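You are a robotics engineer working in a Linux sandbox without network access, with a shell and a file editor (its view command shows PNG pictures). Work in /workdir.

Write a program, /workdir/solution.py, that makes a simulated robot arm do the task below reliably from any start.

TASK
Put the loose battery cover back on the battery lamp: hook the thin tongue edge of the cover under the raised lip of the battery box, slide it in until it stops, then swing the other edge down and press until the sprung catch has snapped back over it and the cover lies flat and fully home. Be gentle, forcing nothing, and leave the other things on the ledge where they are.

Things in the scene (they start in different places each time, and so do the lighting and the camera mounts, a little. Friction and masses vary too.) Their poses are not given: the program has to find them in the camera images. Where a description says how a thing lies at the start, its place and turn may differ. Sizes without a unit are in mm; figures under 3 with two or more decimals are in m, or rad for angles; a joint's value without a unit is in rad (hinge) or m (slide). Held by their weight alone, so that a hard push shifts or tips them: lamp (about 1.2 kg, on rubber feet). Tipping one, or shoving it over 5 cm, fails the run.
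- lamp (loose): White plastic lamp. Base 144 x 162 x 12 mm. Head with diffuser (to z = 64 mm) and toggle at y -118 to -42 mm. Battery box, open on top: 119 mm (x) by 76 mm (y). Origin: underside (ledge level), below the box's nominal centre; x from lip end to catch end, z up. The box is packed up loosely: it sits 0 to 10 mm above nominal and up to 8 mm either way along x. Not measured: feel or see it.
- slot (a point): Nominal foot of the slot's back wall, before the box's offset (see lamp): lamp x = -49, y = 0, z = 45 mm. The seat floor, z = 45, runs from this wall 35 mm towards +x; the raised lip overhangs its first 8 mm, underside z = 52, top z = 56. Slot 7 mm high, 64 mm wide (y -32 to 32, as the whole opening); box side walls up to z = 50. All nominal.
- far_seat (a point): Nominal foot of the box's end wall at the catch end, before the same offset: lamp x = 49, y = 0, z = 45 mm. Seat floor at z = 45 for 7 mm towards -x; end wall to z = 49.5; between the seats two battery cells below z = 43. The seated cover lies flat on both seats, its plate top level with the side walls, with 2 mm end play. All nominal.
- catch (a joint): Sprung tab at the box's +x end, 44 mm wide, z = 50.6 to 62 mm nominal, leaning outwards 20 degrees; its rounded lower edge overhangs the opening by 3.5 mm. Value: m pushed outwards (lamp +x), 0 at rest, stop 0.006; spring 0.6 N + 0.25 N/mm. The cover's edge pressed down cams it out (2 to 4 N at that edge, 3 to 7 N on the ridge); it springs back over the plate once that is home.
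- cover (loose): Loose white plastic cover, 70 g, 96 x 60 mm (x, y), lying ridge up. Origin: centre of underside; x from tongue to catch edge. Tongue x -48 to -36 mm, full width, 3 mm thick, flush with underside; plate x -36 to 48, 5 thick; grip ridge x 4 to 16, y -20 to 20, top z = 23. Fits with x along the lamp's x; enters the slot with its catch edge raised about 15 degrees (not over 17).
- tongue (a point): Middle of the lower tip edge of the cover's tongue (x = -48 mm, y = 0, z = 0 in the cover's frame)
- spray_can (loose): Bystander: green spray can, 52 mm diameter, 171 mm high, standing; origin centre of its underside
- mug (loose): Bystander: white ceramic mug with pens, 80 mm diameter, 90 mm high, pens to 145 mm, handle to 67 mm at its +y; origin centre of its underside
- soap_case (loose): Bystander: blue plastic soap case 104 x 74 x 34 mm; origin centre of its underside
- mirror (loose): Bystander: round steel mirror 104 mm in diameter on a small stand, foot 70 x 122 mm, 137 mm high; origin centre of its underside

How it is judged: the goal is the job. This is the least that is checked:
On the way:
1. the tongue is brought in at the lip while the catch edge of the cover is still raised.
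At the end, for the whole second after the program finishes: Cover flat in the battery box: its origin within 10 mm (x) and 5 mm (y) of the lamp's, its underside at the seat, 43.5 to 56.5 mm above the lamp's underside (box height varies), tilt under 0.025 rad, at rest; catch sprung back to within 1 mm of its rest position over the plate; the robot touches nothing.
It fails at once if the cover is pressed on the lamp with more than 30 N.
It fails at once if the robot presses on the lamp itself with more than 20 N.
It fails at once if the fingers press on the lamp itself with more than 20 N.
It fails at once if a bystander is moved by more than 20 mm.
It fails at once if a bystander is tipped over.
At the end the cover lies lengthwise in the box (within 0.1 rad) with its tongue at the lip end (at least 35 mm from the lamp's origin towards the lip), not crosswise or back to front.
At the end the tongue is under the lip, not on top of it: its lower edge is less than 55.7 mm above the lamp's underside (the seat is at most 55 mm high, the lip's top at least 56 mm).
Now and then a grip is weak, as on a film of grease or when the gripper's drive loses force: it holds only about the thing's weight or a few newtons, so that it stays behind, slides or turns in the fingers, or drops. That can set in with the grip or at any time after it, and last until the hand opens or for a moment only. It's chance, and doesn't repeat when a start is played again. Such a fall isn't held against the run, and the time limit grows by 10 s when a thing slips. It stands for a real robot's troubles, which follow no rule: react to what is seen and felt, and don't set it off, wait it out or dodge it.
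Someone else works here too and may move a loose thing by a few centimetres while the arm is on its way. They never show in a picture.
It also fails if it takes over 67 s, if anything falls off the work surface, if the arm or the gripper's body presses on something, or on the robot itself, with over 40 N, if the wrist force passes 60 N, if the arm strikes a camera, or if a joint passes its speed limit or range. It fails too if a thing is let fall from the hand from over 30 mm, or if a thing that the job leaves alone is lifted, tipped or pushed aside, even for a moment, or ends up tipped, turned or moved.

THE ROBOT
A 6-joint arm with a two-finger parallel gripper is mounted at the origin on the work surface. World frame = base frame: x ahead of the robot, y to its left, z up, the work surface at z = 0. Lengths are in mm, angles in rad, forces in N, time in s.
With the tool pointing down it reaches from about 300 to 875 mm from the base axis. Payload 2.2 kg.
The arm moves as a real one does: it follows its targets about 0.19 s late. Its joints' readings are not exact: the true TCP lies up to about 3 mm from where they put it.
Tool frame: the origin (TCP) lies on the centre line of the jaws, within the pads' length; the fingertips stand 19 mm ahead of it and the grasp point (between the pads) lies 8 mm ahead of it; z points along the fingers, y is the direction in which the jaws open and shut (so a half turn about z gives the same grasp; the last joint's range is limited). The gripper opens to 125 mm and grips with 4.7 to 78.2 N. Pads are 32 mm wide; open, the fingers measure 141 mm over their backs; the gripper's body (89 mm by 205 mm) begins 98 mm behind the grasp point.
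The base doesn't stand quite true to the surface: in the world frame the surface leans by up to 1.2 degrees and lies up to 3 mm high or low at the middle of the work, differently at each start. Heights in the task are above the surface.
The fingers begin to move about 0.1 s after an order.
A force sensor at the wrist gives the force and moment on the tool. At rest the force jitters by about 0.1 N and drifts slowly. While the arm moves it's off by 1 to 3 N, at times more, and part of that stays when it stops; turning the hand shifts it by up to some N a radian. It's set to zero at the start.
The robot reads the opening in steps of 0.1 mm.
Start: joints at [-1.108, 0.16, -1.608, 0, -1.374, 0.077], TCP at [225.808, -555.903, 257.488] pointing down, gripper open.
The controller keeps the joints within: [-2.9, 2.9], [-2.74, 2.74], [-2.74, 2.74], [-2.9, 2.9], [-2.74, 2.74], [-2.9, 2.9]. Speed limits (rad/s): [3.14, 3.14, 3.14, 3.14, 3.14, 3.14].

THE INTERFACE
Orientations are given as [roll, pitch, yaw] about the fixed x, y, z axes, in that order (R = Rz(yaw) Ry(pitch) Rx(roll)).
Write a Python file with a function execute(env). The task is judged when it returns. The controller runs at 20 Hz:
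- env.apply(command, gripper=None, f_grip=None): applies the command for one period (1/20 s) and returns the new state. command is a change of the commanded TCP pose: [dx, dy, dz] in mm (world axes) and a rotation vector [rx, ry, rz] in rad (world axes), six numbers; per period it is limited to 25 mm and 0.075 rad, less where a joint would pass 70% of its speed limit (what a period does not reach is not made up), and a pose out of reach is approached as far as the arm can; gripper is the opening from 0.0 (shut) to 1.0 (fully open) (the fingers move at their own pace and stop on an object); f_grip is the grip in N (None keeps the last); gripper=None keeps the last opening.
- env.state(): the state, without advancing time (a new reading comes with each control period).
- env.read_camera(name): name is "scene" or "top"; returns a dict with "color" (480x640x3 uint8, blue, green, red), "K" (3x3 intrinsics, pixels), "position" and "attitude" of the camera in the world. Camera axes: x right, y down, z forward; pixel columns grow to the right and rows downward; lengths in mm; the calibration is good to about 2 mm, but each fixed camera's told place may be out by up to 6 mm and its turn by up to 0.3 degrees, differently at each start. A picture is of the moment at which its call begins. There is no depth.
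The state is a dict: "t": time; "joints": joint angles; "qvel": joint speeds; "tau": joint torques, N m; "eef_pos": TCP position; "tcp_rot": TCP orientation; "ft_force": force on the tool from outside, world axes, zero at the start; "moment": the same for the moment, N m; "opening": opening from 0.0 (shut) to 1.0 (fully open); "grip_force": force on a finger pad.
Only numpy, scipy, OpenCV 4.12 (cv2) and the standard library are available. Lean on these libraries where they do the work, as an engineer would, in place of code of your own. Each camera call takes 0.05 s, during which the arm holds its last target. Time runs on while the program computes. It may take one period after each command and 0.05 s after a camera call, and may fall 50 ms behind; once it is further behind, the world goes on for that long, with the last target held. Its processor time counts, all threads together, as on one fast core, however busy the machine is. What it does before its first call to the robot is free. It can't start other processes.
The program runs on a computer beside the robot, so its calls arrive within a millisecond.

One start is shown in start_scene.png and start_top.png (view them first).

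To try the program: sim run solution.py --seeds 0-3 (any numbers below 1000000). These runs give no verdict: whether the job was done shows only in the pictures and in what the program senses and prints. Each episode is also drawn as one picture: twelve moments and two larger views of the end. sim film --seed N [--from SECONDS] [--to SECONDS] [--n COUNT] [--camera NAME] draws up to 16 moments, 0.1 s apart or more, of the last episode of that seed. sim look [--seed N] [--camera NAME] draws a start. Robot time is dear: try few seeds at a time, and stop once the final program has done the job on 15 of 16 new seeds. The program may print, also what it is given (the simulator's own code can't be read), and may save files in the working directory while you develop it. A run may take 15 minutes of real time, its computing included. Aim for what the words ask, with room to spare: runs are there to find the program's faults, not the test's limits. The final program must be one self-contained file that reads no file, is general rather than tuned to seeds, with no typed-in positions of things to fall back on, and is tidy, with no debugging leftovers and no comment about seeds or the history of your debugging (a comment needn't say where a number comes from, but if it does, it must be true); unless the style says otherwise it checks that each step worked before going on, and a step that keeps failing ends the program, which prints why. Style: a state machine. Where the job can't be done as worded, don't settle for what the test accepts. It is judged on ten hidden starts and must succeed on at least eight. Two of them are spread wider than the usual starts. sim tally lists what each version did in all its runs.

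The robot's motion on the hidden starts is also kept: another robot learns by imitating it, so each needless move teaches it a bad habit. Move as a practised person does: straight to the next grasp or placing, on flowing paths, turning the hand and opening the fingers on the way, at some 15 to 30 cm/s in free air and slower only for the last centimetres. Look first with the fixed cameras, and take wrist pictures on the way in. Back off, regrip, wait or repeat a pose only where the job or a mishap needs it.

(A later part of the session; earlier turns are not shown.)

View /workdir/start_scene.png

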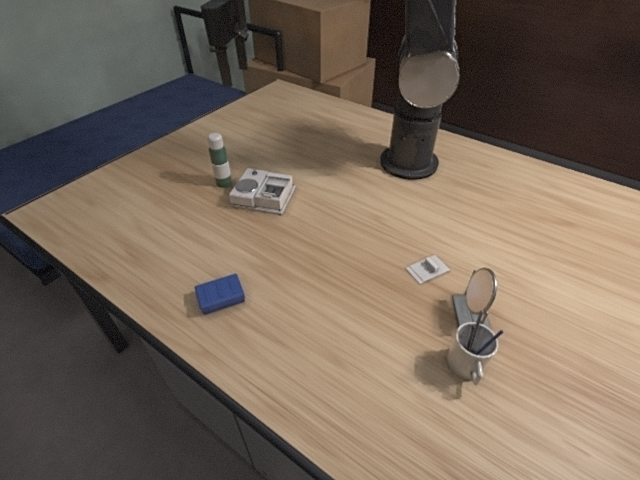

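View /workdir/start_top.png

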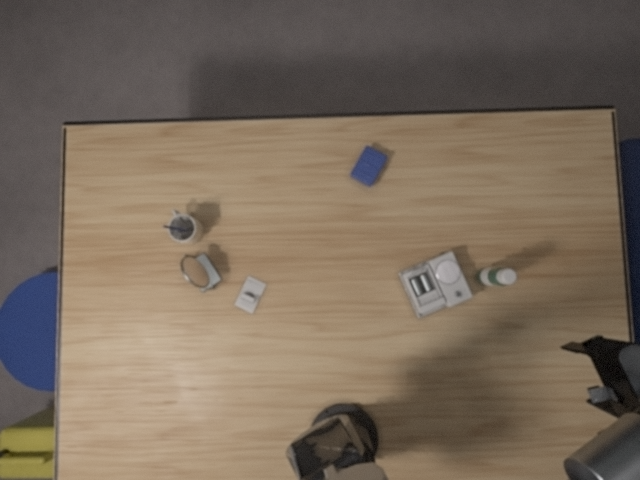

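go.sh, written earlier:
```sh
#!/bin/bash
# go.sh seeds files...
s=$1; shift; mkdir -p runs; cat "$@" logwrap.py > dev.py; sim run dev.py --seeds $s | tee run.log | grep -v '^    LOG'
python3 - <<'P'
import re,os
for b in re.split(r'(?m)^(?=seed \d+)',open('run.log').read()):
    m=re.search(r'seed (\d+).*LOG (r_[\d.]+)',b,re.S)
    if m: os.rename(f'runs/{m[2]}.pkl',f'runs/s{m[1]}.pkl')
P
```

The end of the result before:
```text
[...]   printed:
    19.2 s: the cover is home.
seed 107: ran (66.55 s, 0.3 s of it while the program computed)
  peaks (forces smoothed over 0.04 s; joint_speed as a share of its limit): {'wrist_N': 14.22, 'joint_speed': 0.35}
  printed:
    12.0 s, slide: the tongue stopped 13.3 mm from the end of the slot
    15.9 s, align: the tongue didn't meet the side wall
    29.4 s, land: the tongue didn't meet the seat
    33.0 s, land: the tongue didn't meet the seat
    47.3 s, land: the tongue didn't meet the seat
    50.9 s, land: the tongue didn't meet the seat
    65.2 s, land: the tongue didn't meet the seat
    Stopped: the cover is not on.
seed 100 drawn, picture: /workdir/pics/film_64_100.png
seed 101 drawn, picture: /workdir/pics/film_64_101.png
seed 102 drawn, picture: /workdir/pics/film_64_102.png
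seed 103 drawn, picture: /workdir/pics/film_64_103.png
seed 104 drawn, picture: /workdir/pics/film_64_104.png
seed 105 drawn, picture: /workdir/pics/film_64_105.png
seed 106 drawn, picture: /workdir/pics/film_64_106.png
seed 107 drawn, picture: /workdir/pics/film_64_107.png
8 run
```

```bash
cd /workdir && cat part_ctrl.py
```

```bash
cd /workdir && cat part_vision.py; cat go.sh part_dbg.py
```

```bash
cd /workdir && ./go.sh 105,107 part_vision.py part_ctrl.py part_dbg.py 2>&1 | tail -150
```

```text
# ---------------------------------------------------------------------------- the arm

DT = 0.05
LAGS = np.array([0.115, 0.142, 0.184, 0.275])   # the arm is at the mean of its targets this long ago
UP = np.array([0.0, 0.0, 1.0])
RISE = np.r_[UP, 0, 0, 0]                       # the same as a change of pose
FREE_SPEED, TURN_SPEED = 190.0, 0.85            # mean speeds of a stroke through free air
SENSOR = np.array([0.0, 0.0, 246.0])            # the wrist sensor, from the TCP, in the hand's frame
TOOL_MOMENT = 1.78                              # the hand's weight times its lever at the sensor, N m


class Arm:
    """Moves the hand along sums of smooth strokes, so that overlapping strokes blend into one path.

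    A pose is [x, y, z, roll, pitch, yaw] of the hand's frame: origin at the TCP, x along the jaws'
    opening, z up the fingers. A held cover has the same axes.
    """

    def __init__(self, env):
        self.env, self.state = env, env.state()
        self.to_tool = np.array([[0.0, 1, 0], [1, 0, 0], [0, 0, -1]])
        self.sent_pos, self.sent_rot = self.pos.copy(), rpy(*self.state["tcp_rot"])
        self.pose = np.r_[self.pos, Rotation.from_matrix(self.rot).as_euler("xyz")]
        self.times, self.travel = [self.state["t"]], [np.zeros(6)]
        self.error = np.zeros(6)        # steady difference between the pose read and the pose sent
        self.errors = [np.zeros(6)]     # its latest samples
        self.strokes, self.wrenches, self.speed = [], [np.zeros(6)], 0.0
        self.gripper = self.grip = None

    @property
    def pos(self):
        return np.asarray(self.state["eef_pos"], float)

    @property
    def rot(self):
        return rpy(*self.state["tcp_rot"]) @ self.to_tool.T

    @property
    def gap(self):
        return self.state["opening"] * 125

    @property
    def wrench(self):
        return self.wrenches[-1]

    def open_to(self, gap, grip=None):
        self.gripper, self.grip = gap / 125, grip

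    def swap_jaws(self):
        """Turns the hand's frame half a turn on the tool: the same grasp with the jaws exchanged."""
        self.to_tool = np.diag([-1.0, -1.0, 1.0]) @ self.to_tool
        self.pose = self.pose * [1, 1, 1, -1, -1, 1] + [0, 0, 0, 0, 0, np.pi]

    def stroke(self, change, duration, delay=0.0):
        self.strokes.append([-delay, duration, np.r_[change, np.zeros(6 - len(change))]])

    def halt(self, back=0.0):
        """Drops the strokes and takes the place the hand has reached, plus `back`, as its target."""
        self.strokes, self.pose[:3] = [], self.pos + back

    @staticmethod
    def progress(clock, duration):
        return 0.5 - 0.5 * np.cos(np.pi * np.clip(clock / duration, 0, 1))

    def destination(self):
        return self.pose + sum((1 - self.progress(c, d)) * change for c, d, change in self.strokes)

    def time_left(self):
        return max([d - c for c, d, _ in self.strokes], default=0.0)

    def tick(self, change=0.0, touching=False):
        """One control period: the strokes advance, and the pose changes by `change` as well."""
        self.pose = self.pose + change
        for stroke in self.strokes:
            clock, duration, total = stroke
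            self.pose += total * (self.progress(clock + DT, duration) - self.progress(clock, duration))
            stroke[0] += DT
        self.strokes = [s for s in self.strokes if s[0] < s[1] - 1e-6]
        rot = Rotation.from_rotvec(-self.error[3:]).as_matrix() @ rpy(*self.pose[3:]) @ self.to_tool
        shift = self.pose[:3] - self.error[:3] - self.sent_pos
        turn = Rotation.from_matrix(rot @ self.sent_rot.T).as_rotvec()
        shift *= 24 / max(np.linalg.norm(shift), 24)
        turn *= 0.074 / max(np.linalg.norm(turn), 0.074)
        before = self.pos
        self.state = self.env.apply(np.r_[shift, turn], gripper=self.gripper, f_grip=self.grip)
        self.sent_pos = self.sent_pos + shift
        self.sent_rot = Rotation.from_rotvec(turn).as_matrix() @ self.sent_rot
        now = self.state["t"]
        self.speed = np.linalg.norm(self.pos - before) / DT
        self.wrenches = self.wrenches[-30:] + [np.r_[self.state["ft_force"], self.state["moment"]]]
        self.times = self.times[-20:] + [now - DT + 1e-6, now]
        self.travel = self.travel[-20:] + [self.travel[-1], self.travel[-1] + np.r_[shift, turn]]
        if not touching:
            behind = self.travel[-1] - [np.interp(now - LAGS, self.times, c).mean() for c in np.transpose(self.travel)]
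            off = Rotation.from_matrix(rpy(*self.state["tcp_rot"]) @ self.sent_rot.T).as_rotvec()
            self.errors = self.errors[-2:] + [np.r_[self.pos - self.sent_pos, off] + behind]
            self.error += (0.25 if self.speed < 40 else 0.12) * (self.errors[-1] - self.error)

    def yaw_at(self, xy, yaw, swapped=False):
        """The equivalent of this yaw that keeps the last joint in its range at xy, and that joint's angle."""
        pos, joint = self.pose[:2], self.state["joints"][5]
        free = joint + wrap(np.arctan2(xy[1], xy[0]) - np.arctan2(pos[1], pos[0]))
        wanted = wrap(free - (yaw + np.pi * swapped - self.pose[YAW]))
        return self.pose[YAW] + free - wanted, wanted


# ---------------------------------------------------------------------------- the job

GRIP = 60.0
OPEN = 44.0                                 # gap between the fingers on the way to the ridge
GRASP = np.array([10.0, 0.0, 24.0])         # the TCP in the cover's frame, fingertips on the plate
UNDER_RIDGE = np.array([10.0, 0.0, 0.0])
TONGUE = np.array([-48.0, 0.0, 0.0])
LEADING_CORNER = np.array([-48.0, -30.0, 0.0])
RAISED = -np.radians(14.5)                  # pitch at which the tongue enters the slot
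DIPPED = np.radians(7.0)                    # roll that lets the leading corner go first
SLOT_X, SEAT_Z = -49.0, 45.0                # in the box's frame
LANDING_X, LANDING_Y = -31.0, -27.0         # where that corner lands, well clear of lip and side wall
LEVEL = np.array([1, 1, 0, 1, 1, 1])        # the part of a pose that isn't its height
HAND_BODY = np.vstack([corners_of(-104, 104, -14, 14, 92, 200), corners_of(-86, 86, -30, 30, 85, 200)])
HAND_BRACKET = corners_of(-20, 20, -75, 75, 85, 150)
HARD_FORCE = 24.0
MAX_SETBACKS = 6


class Setback(Exception):
    """A step didn't work: why, and the state in which to go on (None to stop)."""

    def __init__(self, why, state):
        super().__init__(why)
        self.state = state


class Job:
    """The state machine. Each state is a method that returns the next one or raises a Setback.

    survey > approach > grasp > carry > land > align > slide > swing > release
    and after a setback: back_out, put_down, stand_clear, search.
    """

    def __init__(self, env):
        self.env, self.arm = env, Arm(env)
        self.lamp = self.cover = None       # as seen, in the cameras' frame
        self.first_lamp = self.first_cover = self.first_scene = None        # the same at the survey
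        self.backdrops = None               # the survey's pictures without the cover
        self.tall = None                    # where tall bystanders stand
        self.bias = np.zeros(3)             # the robot's frame less the cameras'
        self.holding = False
        self.seating = np.zeros(3)          # the held cover's offset from its ideal place in the hand
        self.last_held = None               # the cover's pose when it was last held or aimed at
        self.home = None                    # the hand's pose at the first grasp: a free place for the cover
        self.zero = self.zero_axis = None   # the sensor's reading, and the hand's axis, before the last touch
        self.seat_z = None                  # the seat's height as felt
        self.misses = 0                     # failed tries at the slot
        self.escape = None                  # the state that follows a hard knock

    def run(self):
        escapes = {self.approach: self.stand_clear, self.grasp: self.stand_clear, self.carry: self.put_down,
                   self.land: self.back_out, self.align: self.back_out, self.slide: self.back_out,
                   self.swing: self.back_out}
        state, setbacks = self.survey, 0
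        while state:
            self.escape = escapes.get(state)
            LOG.marks.append((state.__name__, self.arm.state['t']))  #DEV
            try:
                state = state()
            except Setback as setback:
                setbacks += 1
                print(f"{self.arm.state['t']:.1f} s, {state.__name__}: {setback}")
                state = setback.state
                if state is None or setbacks > MAX_SETBACKS:
                    print("Stopped: the cover is not on.")
                    return
        print(f"{self.arm.state['t']:.1f} s: the cover is home.")

    # ---- moving and feeling

    def tick(self, change=0.0, touching=False):
        arm = self.arm
        arm.tick(change, touching)
        before, now = np.linalg.norm(np.array(arm.wrenches[-2:])[:, :3], axis=1)
        if before <= HARD_FORCE < now:
            arm.halt(2 * UP)
            raise Setback("the hand met something hard", self.escape)
        if self.holding and arm.gap < 7:
            self.let_go()
            raise Setback("the cover slipped out of the fingers", self.stand_clear)

    def let_go(self, gap=OPEN):
        self.holding = False
        self.last_held = np.r_[self.where(np.zeros(3)) - self.bias, 0, 0, self.arm.pose[YAW]]
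        self.arm.open_to(gap)

    def pause(self, periods):
        for _ in range(periods):
            self.tick(touching=True)

    def glide(self, until=0.0, touching=False):
        """Follows the strokes until this much of their time is left."""
        while self.arm.time_left() > until + 1e-6:
            self.tick(touching=touching)

    def meanwhile(self, job):
        """Runs a picture search in slices while the arm moves on."""
        while True:
            try:
                for _ in range(4):
                    next(job)
            except StopIteration as done:
                return done.value
            self.tick()

    def close_in(self, pose):
        """Bends the end of the way down towards a corrected pose, sideways first if it is far off."""
        way = pose - self.arm.destination()
        aside = max(np.hypot(*way[:2]) / 70, np.abs(way[3:]).max() / 0.6)
        self.arm.stroke(way * LEVEL, max(aside, 0.35))
        self.arm.stroke(way[2] * UP, 0.45 + abs(way[2]) / 200, delay=max(aside - 0.15, 0))
        self.glide(until=0.15)

    def carry_to(self, pose):
        """Plans a blended way up, across and down, over all that stands between. Gives the rise's duration."""
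        arm = self.arm
        clearance = 200 if distance_to_line(self.tall, arm.pose, pose) < 72 else 100
        way = pose - arm.pose
        up = max(self.lamp[2] + self.bias[2] + clearance + 38 - arm.pose[2], way[2], 0)
        rise, fall = 0.4 + up / 230, 0.55 + (up - way[2]) / 230
        across, start = max(np.hypot(*way[:2]) / FREE_SPEED, abs(way[YAW]) / TURN_SPEED, 1.2), max(rise - 0.45, 0)
        arm.stroke(up * UP, rise)
        arm.stroke(way * LEVEL, across, delay=start)
        arm.stroke((way[2] - up) * UP, fall, delay=start + across - 0.35)
        return rise

    def feel_down(self, speed, reach, force):
        """Creeps down until something resists and eases off again; gives the TCP at the touch, or None.

        The wrist sensor's reading just before the touch becomes its zero.
        """
        arm = self.arm
        for _ in range(int(reach / speed / DT) + 4):
            self.zero, self.zero_axis = np.median(arm.wrenches[-14:-2], 0), arm.rot[:, 2]
            touch = arm.pos
            self.tick(-speed * DT * RISE)
            earlier, latest = (arm.wrenches[-2:] - self.zero)[:, 2]
            limit = force + 0.02 * max(arm.speed - speed, 0)
            if latest > limit and (earlier > 0.4 * limit or latest > 2 * limit):
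                arm.strokes, arm.error[:3], arm.pose[2] = [], arm.errors[0][:3], touch[2] + 1.5
                return touch
        return None

    def push(self):
        """The force of the cover on the lamp, in the box's axes."""
        return (self.zero - self.arm.wrench)[:3] @ self.box_frame()[1]

    def end_loads(self):
        """How hard the cover presses on the lamp at its tongue and at its catch edge."""
        rot, wrench = self.arm.rot, self.arm.wrench - self.zero
        moment = wrench[3:] + TOOL_MOMENT * np.cross(UP, rot[:, 2] - self.zero_axis)
        about_tongue = 1000 * moment + np.cross(rot @ (SENSOR - self.in_hand(TONGUE)), wrench[:3])
        at_edge = -about_tongue @ rot[:, 1] / 96
        return wrench[2] - at_edge, at_edge

    # ---- geometry

    def box_frame(self):
        """Origin and axes of the battery box in the robot's frame."""
        seat = self.lamp[:3] + rpy(*self.lamp[3:6]) @ [self.lamp[BOX_X], 0, self.lamp[BOX_Z] + SEAT_Z]
        return seat - SEAT_Z * UP + self.bias, rpy(0, 0, self.lamp[YAW])

    def cover_on_surface(self):
        """Only a cover that has fallen on or against the lamp is given a tilt."""
        return not self.cover[3:5].any()

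    def in_hand(self, point):
        """A point of the held cover in the hand's frame."""
        return point - GRASP + self.seating

    def where(self, point):
        """A point of the held cover in the robot's frame."""
        return self.arm.pos + self.arm.rot @ self.in_hand(point)

    def pose_putting(self, point, place, angles):
        """The hand's pose, with these angles, that puts a point of the held cover at a place."""
        return np.r_[place - rpy(*angles) @ self.in_hand(point), angles]

    def sidestep(self):
        """How far along the cover the hand must keep off the ridge for its body to clear the bystanders.

        The fingers then open wider, and in closing they slide the cover under the hand.
        """
        axes = rpy(0, 0, self.cover[YAW])

        def room(step):
            middle = self.cover[:3] + axes @ (GRASP + [step, 0, 0])
            return min(distance_to_line(self.tall, middle - half, middle + half) - 28
                       for half in (75 * axes[:, 0], 33 * axes[:, 1]))

        return max(np.arange(-36, 37, 6), key=lambda step: min(room(step), 18) - 0.1 * abs(step))

    def grasp_pose(self, height):
        ridge = rpy(*self.cover[3:6]) @ (GRASP + [self.sidestep(), 0, 0])
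        return np.r_[self.cover[:3] + self.bias + ridge + height * UP, self.cover[3:6]]

    def aim_at_cover(self, cover):
        self.cover = cover
        cover[YAW] = self.arm.yaw_at(cover, cover[YAW])[0]
        self.last_held = cover[:6].copy()
        self.arm.open_to(OPEN + 2 * abs(self.sidestep()))

    def landing_pose(self, height):
        """The hand's pose with the leading corner this far over the seat; after a miss, further from the wall."""
        origin, axes = self.box_frame()
        place = origin + axes @ [LANDING_X, LANDING_Y + 3 * (self.misses % 2), SEAT_Z + height]
        return self.pose_putting(LEADING_CORNER, place, [DIPPED, RAISED, self.lamp[YAW]])
< truncated lines 315-342 >
        mesh = cover_mesh((view.pos - pos) @ rot + GRASP, held=True)
        shift = [(self.lamp if over_lamp else self.cover)[SHIFT], 0]

        def place(q):       # q: the bias in x and y, then the cover's y, z and roll in the hand
            cover = (mesh.points - ridge) @ rpy(q[4], 0, 0).T + ridge + [0, q[2], q[3]]
            local = np.where(mesh.part[:, None] == 0, cover, mesh.points) - GRASP
            return view.project(local @ rot.T + pos - [q[0], q[1], self.bias[2]]) + shift

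        hidden = self.hand_mask(view)

        def search():
            clutter = silhouette(pixels_of(view, LAMP_HULL, self.lamp)) | (self.backdrops[1][..., 0] > 0.25)
            drawing = Drawing(view, mesh, place, hidden, clutter, planes=view.shadowless())
            start, steps = np.r_[self.bias[:2], self.seating[1:], 0], np.array([1, 1, 1, 1, 0.03])
            firm, firm_misfit = yield from fit([drawing], start, [8, 8, 0 if over_lamp else 8, 0, 0], steps,
                                               [2.5, 2, 1.5, 1, 0.5, 0])
            loose, misfit = yield from fit([drawing], firm, [8, 8, 8, 8, 0.3], steps, [2, 1.5, 1, 0.5, 0])
            DBG.append([drawing, firm]); print('hand', firm, loose, '%.3f %.3f' % (firm_misfit, misfit))  #DEV
            if abs(firm[2]) > 16 or misfit < 0.72 * firm_misfit and (loose[3] < -5 or abs(loose[4]) > 0.12):
                return True
            self.bias[:2], self.seating[1] = firm[:2], firm[2]
            return False

        return search()

    # ---- states

    def survey(self):
        """Finds the lamp, the cover and the tall bystanders with both cameras."""
        views = View(self.env, "top"), View(self.env, "scene")
        self.lamp, self.cover = finish(find_lamp(*views)), finish(find_cover(*views))
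        if self.lamp is None or self.cover is None:
            raise Setback("can't see the " + ("lamp" if self.lamp is None else "cover"), self.survey)
        self.first_scene, self.first_lamp, self.first_cover = views[1], self.lamp.copy(), self.cover.copy()
        self.backdrops = [without_cover(view, self.cover) for view in views]
        self.tall = tall_things(views, self.lamp, self.cover)
        self.bias = likeliest_place(*views, self.cover) - self.cover[:3]
        print('L', self.lamp, '\nC', self.cover, self.bias, 'side', self.sidestep())  #DEV
        return self.approach

    def approach(self):
        """Goes to just over the ridge, with a second look on the way down in case the cover was moved."""
        arm = self.arm

        def effort(swapped):
            yaw, at_cover = arm.yaw_at(self.cover, self.cover[YAW], swapped)
            at_lamp = arm.yaw_at(self.lamp, self.lamp[YAW], swapped)[1]
            beyond = max(abs(at_cover), abs(at_lamp), 2.65) - 2.65
            return 0.5 * abs(yaw - arm.pose[YAW]) + abs(at_lamp - at_cover) + 100 * beyond

        if effort(True) < effort(False):
            arm.swap_jaws()
        self.aim_at_cover(self.cover)
        way = self.grasp_pose(55) - arm.pose
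        across = max(np.hypot(*way[:2]) / FREE_SPEED, abs(way[YAW]) / TURN_SPEED, 0.8)
        down = max(abs(way[2]) / 150, 0.5)
        arm.stroke(way * LEVEL, across)
        arm.stroke(way[2] * UP, down, delay=max(across - 0.85 * down, 0))
        self.glide(until=0.3)
        if self.cover_on_surface():
            seen = self.look_for_cover(self.cover)
            if seen is None:
                raise Setback("the cover isn't where it was", self.search)
            if abs(seen - self.cover).max() > 2: print('C2', seen - self.cover)  #DEV
            self.aim_at_cover(seen)
        return self.grasp

    def grasp(self):
        """Feels for the plate with the fingertips and closes them on the ridge."""
        arm = self.arm
        self.close_in(self.grasp_pose(10))
        touch = self.feel_down(12, 26, 1.5)
        expected = self.grasp_pose(0)
        if touch is None or touch[2] > expected[2] + 13:
            raise Setback("the fingertips didn't meet the cover's plate", self.stand_clear)
        print('touch', touch - expected[:3], self.sidestep())  #DEV
        if self.home is None:
            self.bias[2] += touch[2] - expected[2]
        arm.pose[2] += 0.06 * abs(self.sidestep())      # room for the plate to slide under the far finger
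        self.pause(3)
        wide = arm.gap
        arm.open_to(0, GRIP)
        for _ in range(25):
            gap = arm.gap
            self.pause(1)
            if gap < wide - 5 and abs(arm.gap - gap) < 0.3:
                break
        if not 9 < arm.gap < 14:
            raise Setback(f"the fingers closed to {arm.gap:.1f} mm, not on the ridge", self.stand_clear)
        self.holding, self.seating = True, min(touch[2] - arm.pos[2], 0) * UP
        if self.home is None:
            self.home = arm.pose.copy()
        return self.carry if self.cover_on_surface() else self.put_down

    def carry(self):
        """Takes the cover to over the box, tilting it on the way and looking how it sits in the fingers."""
        arm = self.arm
        self.lamp[YAW] = arm.yaw_at(self.lamp, self.lamp[YAW])[0]
        rise = self.carry_to(self.landing_pose(28))
        self.glide(until=arm.time_left() - rise)
        latest = 0.5 * arm.time_left() + 0.35
        while arm.time_left() > latest and not self.fingers_in_sight():
            self.tick()
        if self.meanwhile(self.look_in_hand(View(self.env, "scene"), over_lamp=False)):
            raise Setback("the cover has shifted in the fingers", self.put_down)
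        arm.stroke(self.landing_pose(28) - arm.destination(), max(arm.time_left() - 0.3, 0.4))
        self.glide(until=0.2)
        return self.land

    def land(self):
        """Takes a last look from just over the box and sets the leading corner down on the seat."""
        arm, view = self.arm, View(self.env, "scene")
        hidden = self.hand_mask(view, self.fingers_hull(), self.in_hand(corners_of(-52, 52, -34, 34, -2, 8)))
        in_hand = self.look_in_hand(view, over_lamp=True)
        self.lamp = self.meanwhile(follow_lamp(self.first_scene, view, self.first_lamp.copy(), hidden))
        if abs(self.first_lamp - self.lamp).max() > .1: print('L2', self.lamp - self.first_lamp)  #DEV
        self.lamp[YAW] = arm.yaw_at(self.lamp, self.lamp[YAW])[0]
        if self.meanwhile(in_hand):
            raise Setback("the cover has shifted in the fingers", self.put_down)
        self.close_in(self.landing_pose(8))
        touch = self.feel_down(10, 20, 1.2)
        if touch is None:
            raise Setback("the tongue didn't meet the seat", self.back_out)
        print('land', touch - self.landing_pose(0)[:3])  #DEV
        self.seat_z = self.where(LEADING_CORNER)[2] + touch[2] - arm.pos[2]
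        sight = view.pos - touch        # the picture left open how far off the box is; its height settles that
        self.bias += sight * (touch[2] - self.landing_pose(0)[2]) / sight[2]
        return self.align

    def align(self):
        """Feels the side wall with the leading corner, then levels the tongue midway between the walls.

        The cameras aren't good enough for the 2 mm of room on either side.
        """
        arm = self.arm
        origin, axes = self.box_frame()
        for i in range(42):
            touch, load, eased = arm.pos, max(-self.push()[2], 0), i > 4
            velocity = [0, -10, 1.5 * max(load - 0.6, 0) * eased]
            self.tick(np.r_[axes @ velocity * DT, 0, 0, 0], touching=True)
            if eased and -self.push()[1] > 1.4 + 0.6 * load:
                break
        else:
            raise Setback("the tongue didn't meet the side wall", self.back_out)
        corner = self.where(LEADING_CORNER) + touch - arm.pos
        print('wall', (corner - origin) @ axes)  #DEV
        tongue = np.r_[(corner + 32.3 * axes[:, 1])[:2], self.seat_z + 0.5]
        arm.pose[:3] += axes[:, 1] * ((touch - arm.pose[:3]) @ axes[:, 1] + 1.5)
        arm.stroke(self.pose_putting(TONGUE, tongue, [0, RAISED, self.lamp[YAW]]) - arm.pose, 0.6)
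        while arm.strokes:
            self.tick(RISE * DT * max(-self.push()[2] - 1.2, 0), touching=True)
        return self.slide

    def slide(self):
        """Slides the tongue lightly along the seat, under the lip, until it stops."""
        arm = self.arm
        origin, axes = self.box_frame()
        for _ in range(90):
            push = self.push()
            to_go = (self.where(TONGUE) - origin) @ axes[:, 0] - SLOT_X
            if -push[0] > 2.2 - 0.4 * min(push[2], 0) or to_go < -9:
                break
            velocity = [-np.clip(1.8 * (to_go + 2), 7, 18), -0.8 * push[1], -1.2 * (push[2] + 1.2)]
            self.tick(np.r_[axes @ velocity * DT, 0, 0, 0], touching=True)
        print('slot', (self.where(TONGUE) - origin) @ axes - [SLOT_X, 0, SEAT_Z])  #DEV
        if not -9 < to_go < 3:
            raise Setback(f"the tongue stopped {to_go:.1f} mm from the end of the slot", self.back_out)
        self.seat_z = self.where(TONGUE)[2]
        arm.pose[:3] += axes[:, 0] * ((arm.pos - arm.pose[:3]) @ axes[:, 0])
        return self.swing

    def swing(self):
        """Turns the cover down about its tongue until its edge bears more than the catch can, on the seat."""
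        arm, axes, pressed = self.arm, self.box_frame()[1], 0
        for i in range(90):
            pitch, push = arm.pose[4], self.push()
            at_tongue, at_edge = self.end_loads()
            pressed = pressed + 1 if at_edge > 5.5 else 0
            if pressed == 3:
                break
            rate = min(0.05 * (i + 1), np.interp(pitch, [-0.13, -0.05], [0.3, 0.07]), 0.02 * (8 - at_edge))
            pitch = min(pitch + rate * DT, 0.08)
            wanted = np.interp(pitch, [-0.1, -0.03], [1.5, 3])
            velocity = 0.8 * np.array([-push[0] - 1, -push[1], at_tongue - wanted])
            tongue = arm.pose[:3] + rpy(*arm.pose[3:]) @ self.in_hand(TONGUE) + axes @ velocity * DT
            self.tick(self.pose_putting(TONGUE, tongue, [0, pitch, arm.pose[YAW]]) - arm.pose, touching=True)
        proud = self.where(UNDER_RIDGE)[2] - self.seat_z
        print('home', i, 'pitch %.3f proud %.1f' % (arm.pose[4], proud), np.array(self.end_loads()), self.push())  #DEV
        if pressed < 3 or proud > 2.5:
            raise Setback(f"the cover didn't go home: it stands {proud:.1f} mm proud", self.back_out)
        return self.release

    def release(self):
        """Eases off, opens the fingers, rises, and makes sure that the cover has stayed in the box."""
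        arm = self.arm
        arm.halt(0.5 * UP)
        self.pause(3)
        self.let_go(30)
        arm.stroke(100 * UP, 0.9)
        self.glide(touching=True)
        view = View(self.env, "scene")
        seated = np.r_[self.box_frame()[0] - self.bias + SEAT_Z * UP, 0, 0, self.lamp[YAW], 0, 0, self.lamp[SHIFT]]
        drawing = drawing_of(view, cover_mesh, seated, backdrop=self.backdrops[1],
                             hidden=self.hand_mask(view, self.fingers_hull()))
        print('check', drawing.compare(seated, 0 * STEPS, 1)[2])  #DEV
        if drawing.compare(seated, 0 * STEPS, 1)[2] > COVER_SEEN:
            raise Setback("the cover didn't stay in the box", self.search)
        return None

    # ---- states after a setback

    def unhook(self):
        """If the tongue is at the lip, raises the catch edge and draws the tongue clear."""
        arm = self.arm
        origin, axes = self.box_frame()
        tongue = self.where(TONGUE)
        x, y, z = (tongue - origin) @ axes
        if -65 < x < LANDING_X - 3 and abs(y) < 12 and z < SEAT_Z + 8:
            arm.halt()
            angles = [arm.pose[3], RAISED, arm.pose[YAW]]
            arm.stroke(self.pose_putting(TONGUE, tongue + 0.5 * UP, angles) - arm.pose,
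                       0.1 + abs(RAISED - arm.pose[4]) / 0.3)
            arm.stroke(axes[:, 0] * (LANDING_X - x), 0.1 + (LANDING_X - x) / 35, delay=arm.time_left())
            self.glide(touching=True)

    def back_out(self):
        """Lifts the cover off the box for another try; after every second miss it takes a fresh grip."""
        arm = self.arm
        self.misses += 1
        self.unhook()
        if self.misses % 2 == 0:
            return self.put_down
        way = self.landing_pose(28) - arm.pose
        arm.stroke(way[2] * UP, 0.6)
        arm.stroke(way * LEVEL, 0.6, delay=0.25)
        self.glide()
        return self.land

    def put_down(self):
        """Lays the cover back where it was first picked up, to take a fresh grip."""
        arm = self.arm
        self.unhook()
        arm.strokes = []
        self.carry_to(np.r_[self.home[:3] + 20 * UP, 0, 0, arm.yaw_at(self.home, self.home[YAW])[0]])
        self.glide(until=0.15)
        if self.feel_down(18, 30, 1.5) is None:
            raise Setback("the cover didn't meet the surface", None)
        self.let_go()
        self.pause(4)
        return self.stand_clear

    def stand_clear(self):
        """Rises with open fingers and looks whether the cover lies where the hand last had it."""
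        arm = self.arm
        arm.strokes = []
        arm.open_to(max(arm.gap, OPEN))
        up = max(self.last_held[2] + self.bias[2] + 110 - arm.pose[2], 10)
        arm.stroke(up * UP, 0.4 + up / 230)
        self.glide()
        guess = np.r_[self.last_held[:2], self.first_cover[2:YAW], self.last_held[YAW], self.first_cover[YAW + 1:]]
        low_and_near = self.last_held[2] < guess[2] + 45 and np.hypot(*(guess - self.first_cover)[:2]) < 90
        seen = self.look_for_cover(guess) if low_and_near else None
        print('found', seen)  #DEV
        if seen is None or np.hypot(*(seen - guess)[:2]) > 45:
            return self.search
        self.aim_at_cover(seen)
        return self.grasp

    def search(self):
        """Draws the arm back out of the top camera's way and looks for the cover with both cameras."""
        arm = self.arm
        arm.strokes = []
        way = np.r_[arm.pose[:2] * 320 / np.hypot(*arm.pose[:2]), 250, 0, 0, arm.pose[YAW]] - arm.pose
        rise = 0.4 + abs(way[2]) / 230
        arm.stroke(way[2] * UP, rise)
        arm.stroke(way * LEVEL, 0.4 + np.hypot(*way[:2]) / 230, delay=0.5 * rise)
        self.glide()
        self.pause(3)
        views = View(self.env, "top"), View(self.env, "scene")
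        wrist, shoulder = corners_of(-110, 110, -110, 110, 85, 480) + arm.pos, corners_of(-90, 90, -90, 90, 0, 750)
        arm_mask = silhouette(views[0].project(np.vstack([wrist, shoulder])))
        seen = finish(find_fallen_cover(views, self.backdrops, self.lamp, self.last_held, arm_mask))
        if seen is None:
            raise Setback("the cover isn't to be seen lying ridge up", None)
        if seen[2] < self.lamp[2] + 25 and np.hypot(seen[3], seen[4]) < 0.1:
            seen[3:5] = 0       # flat on the surface
        self.cover = seen
        return self.approach


def execute(env):
    Job(env).run()
```

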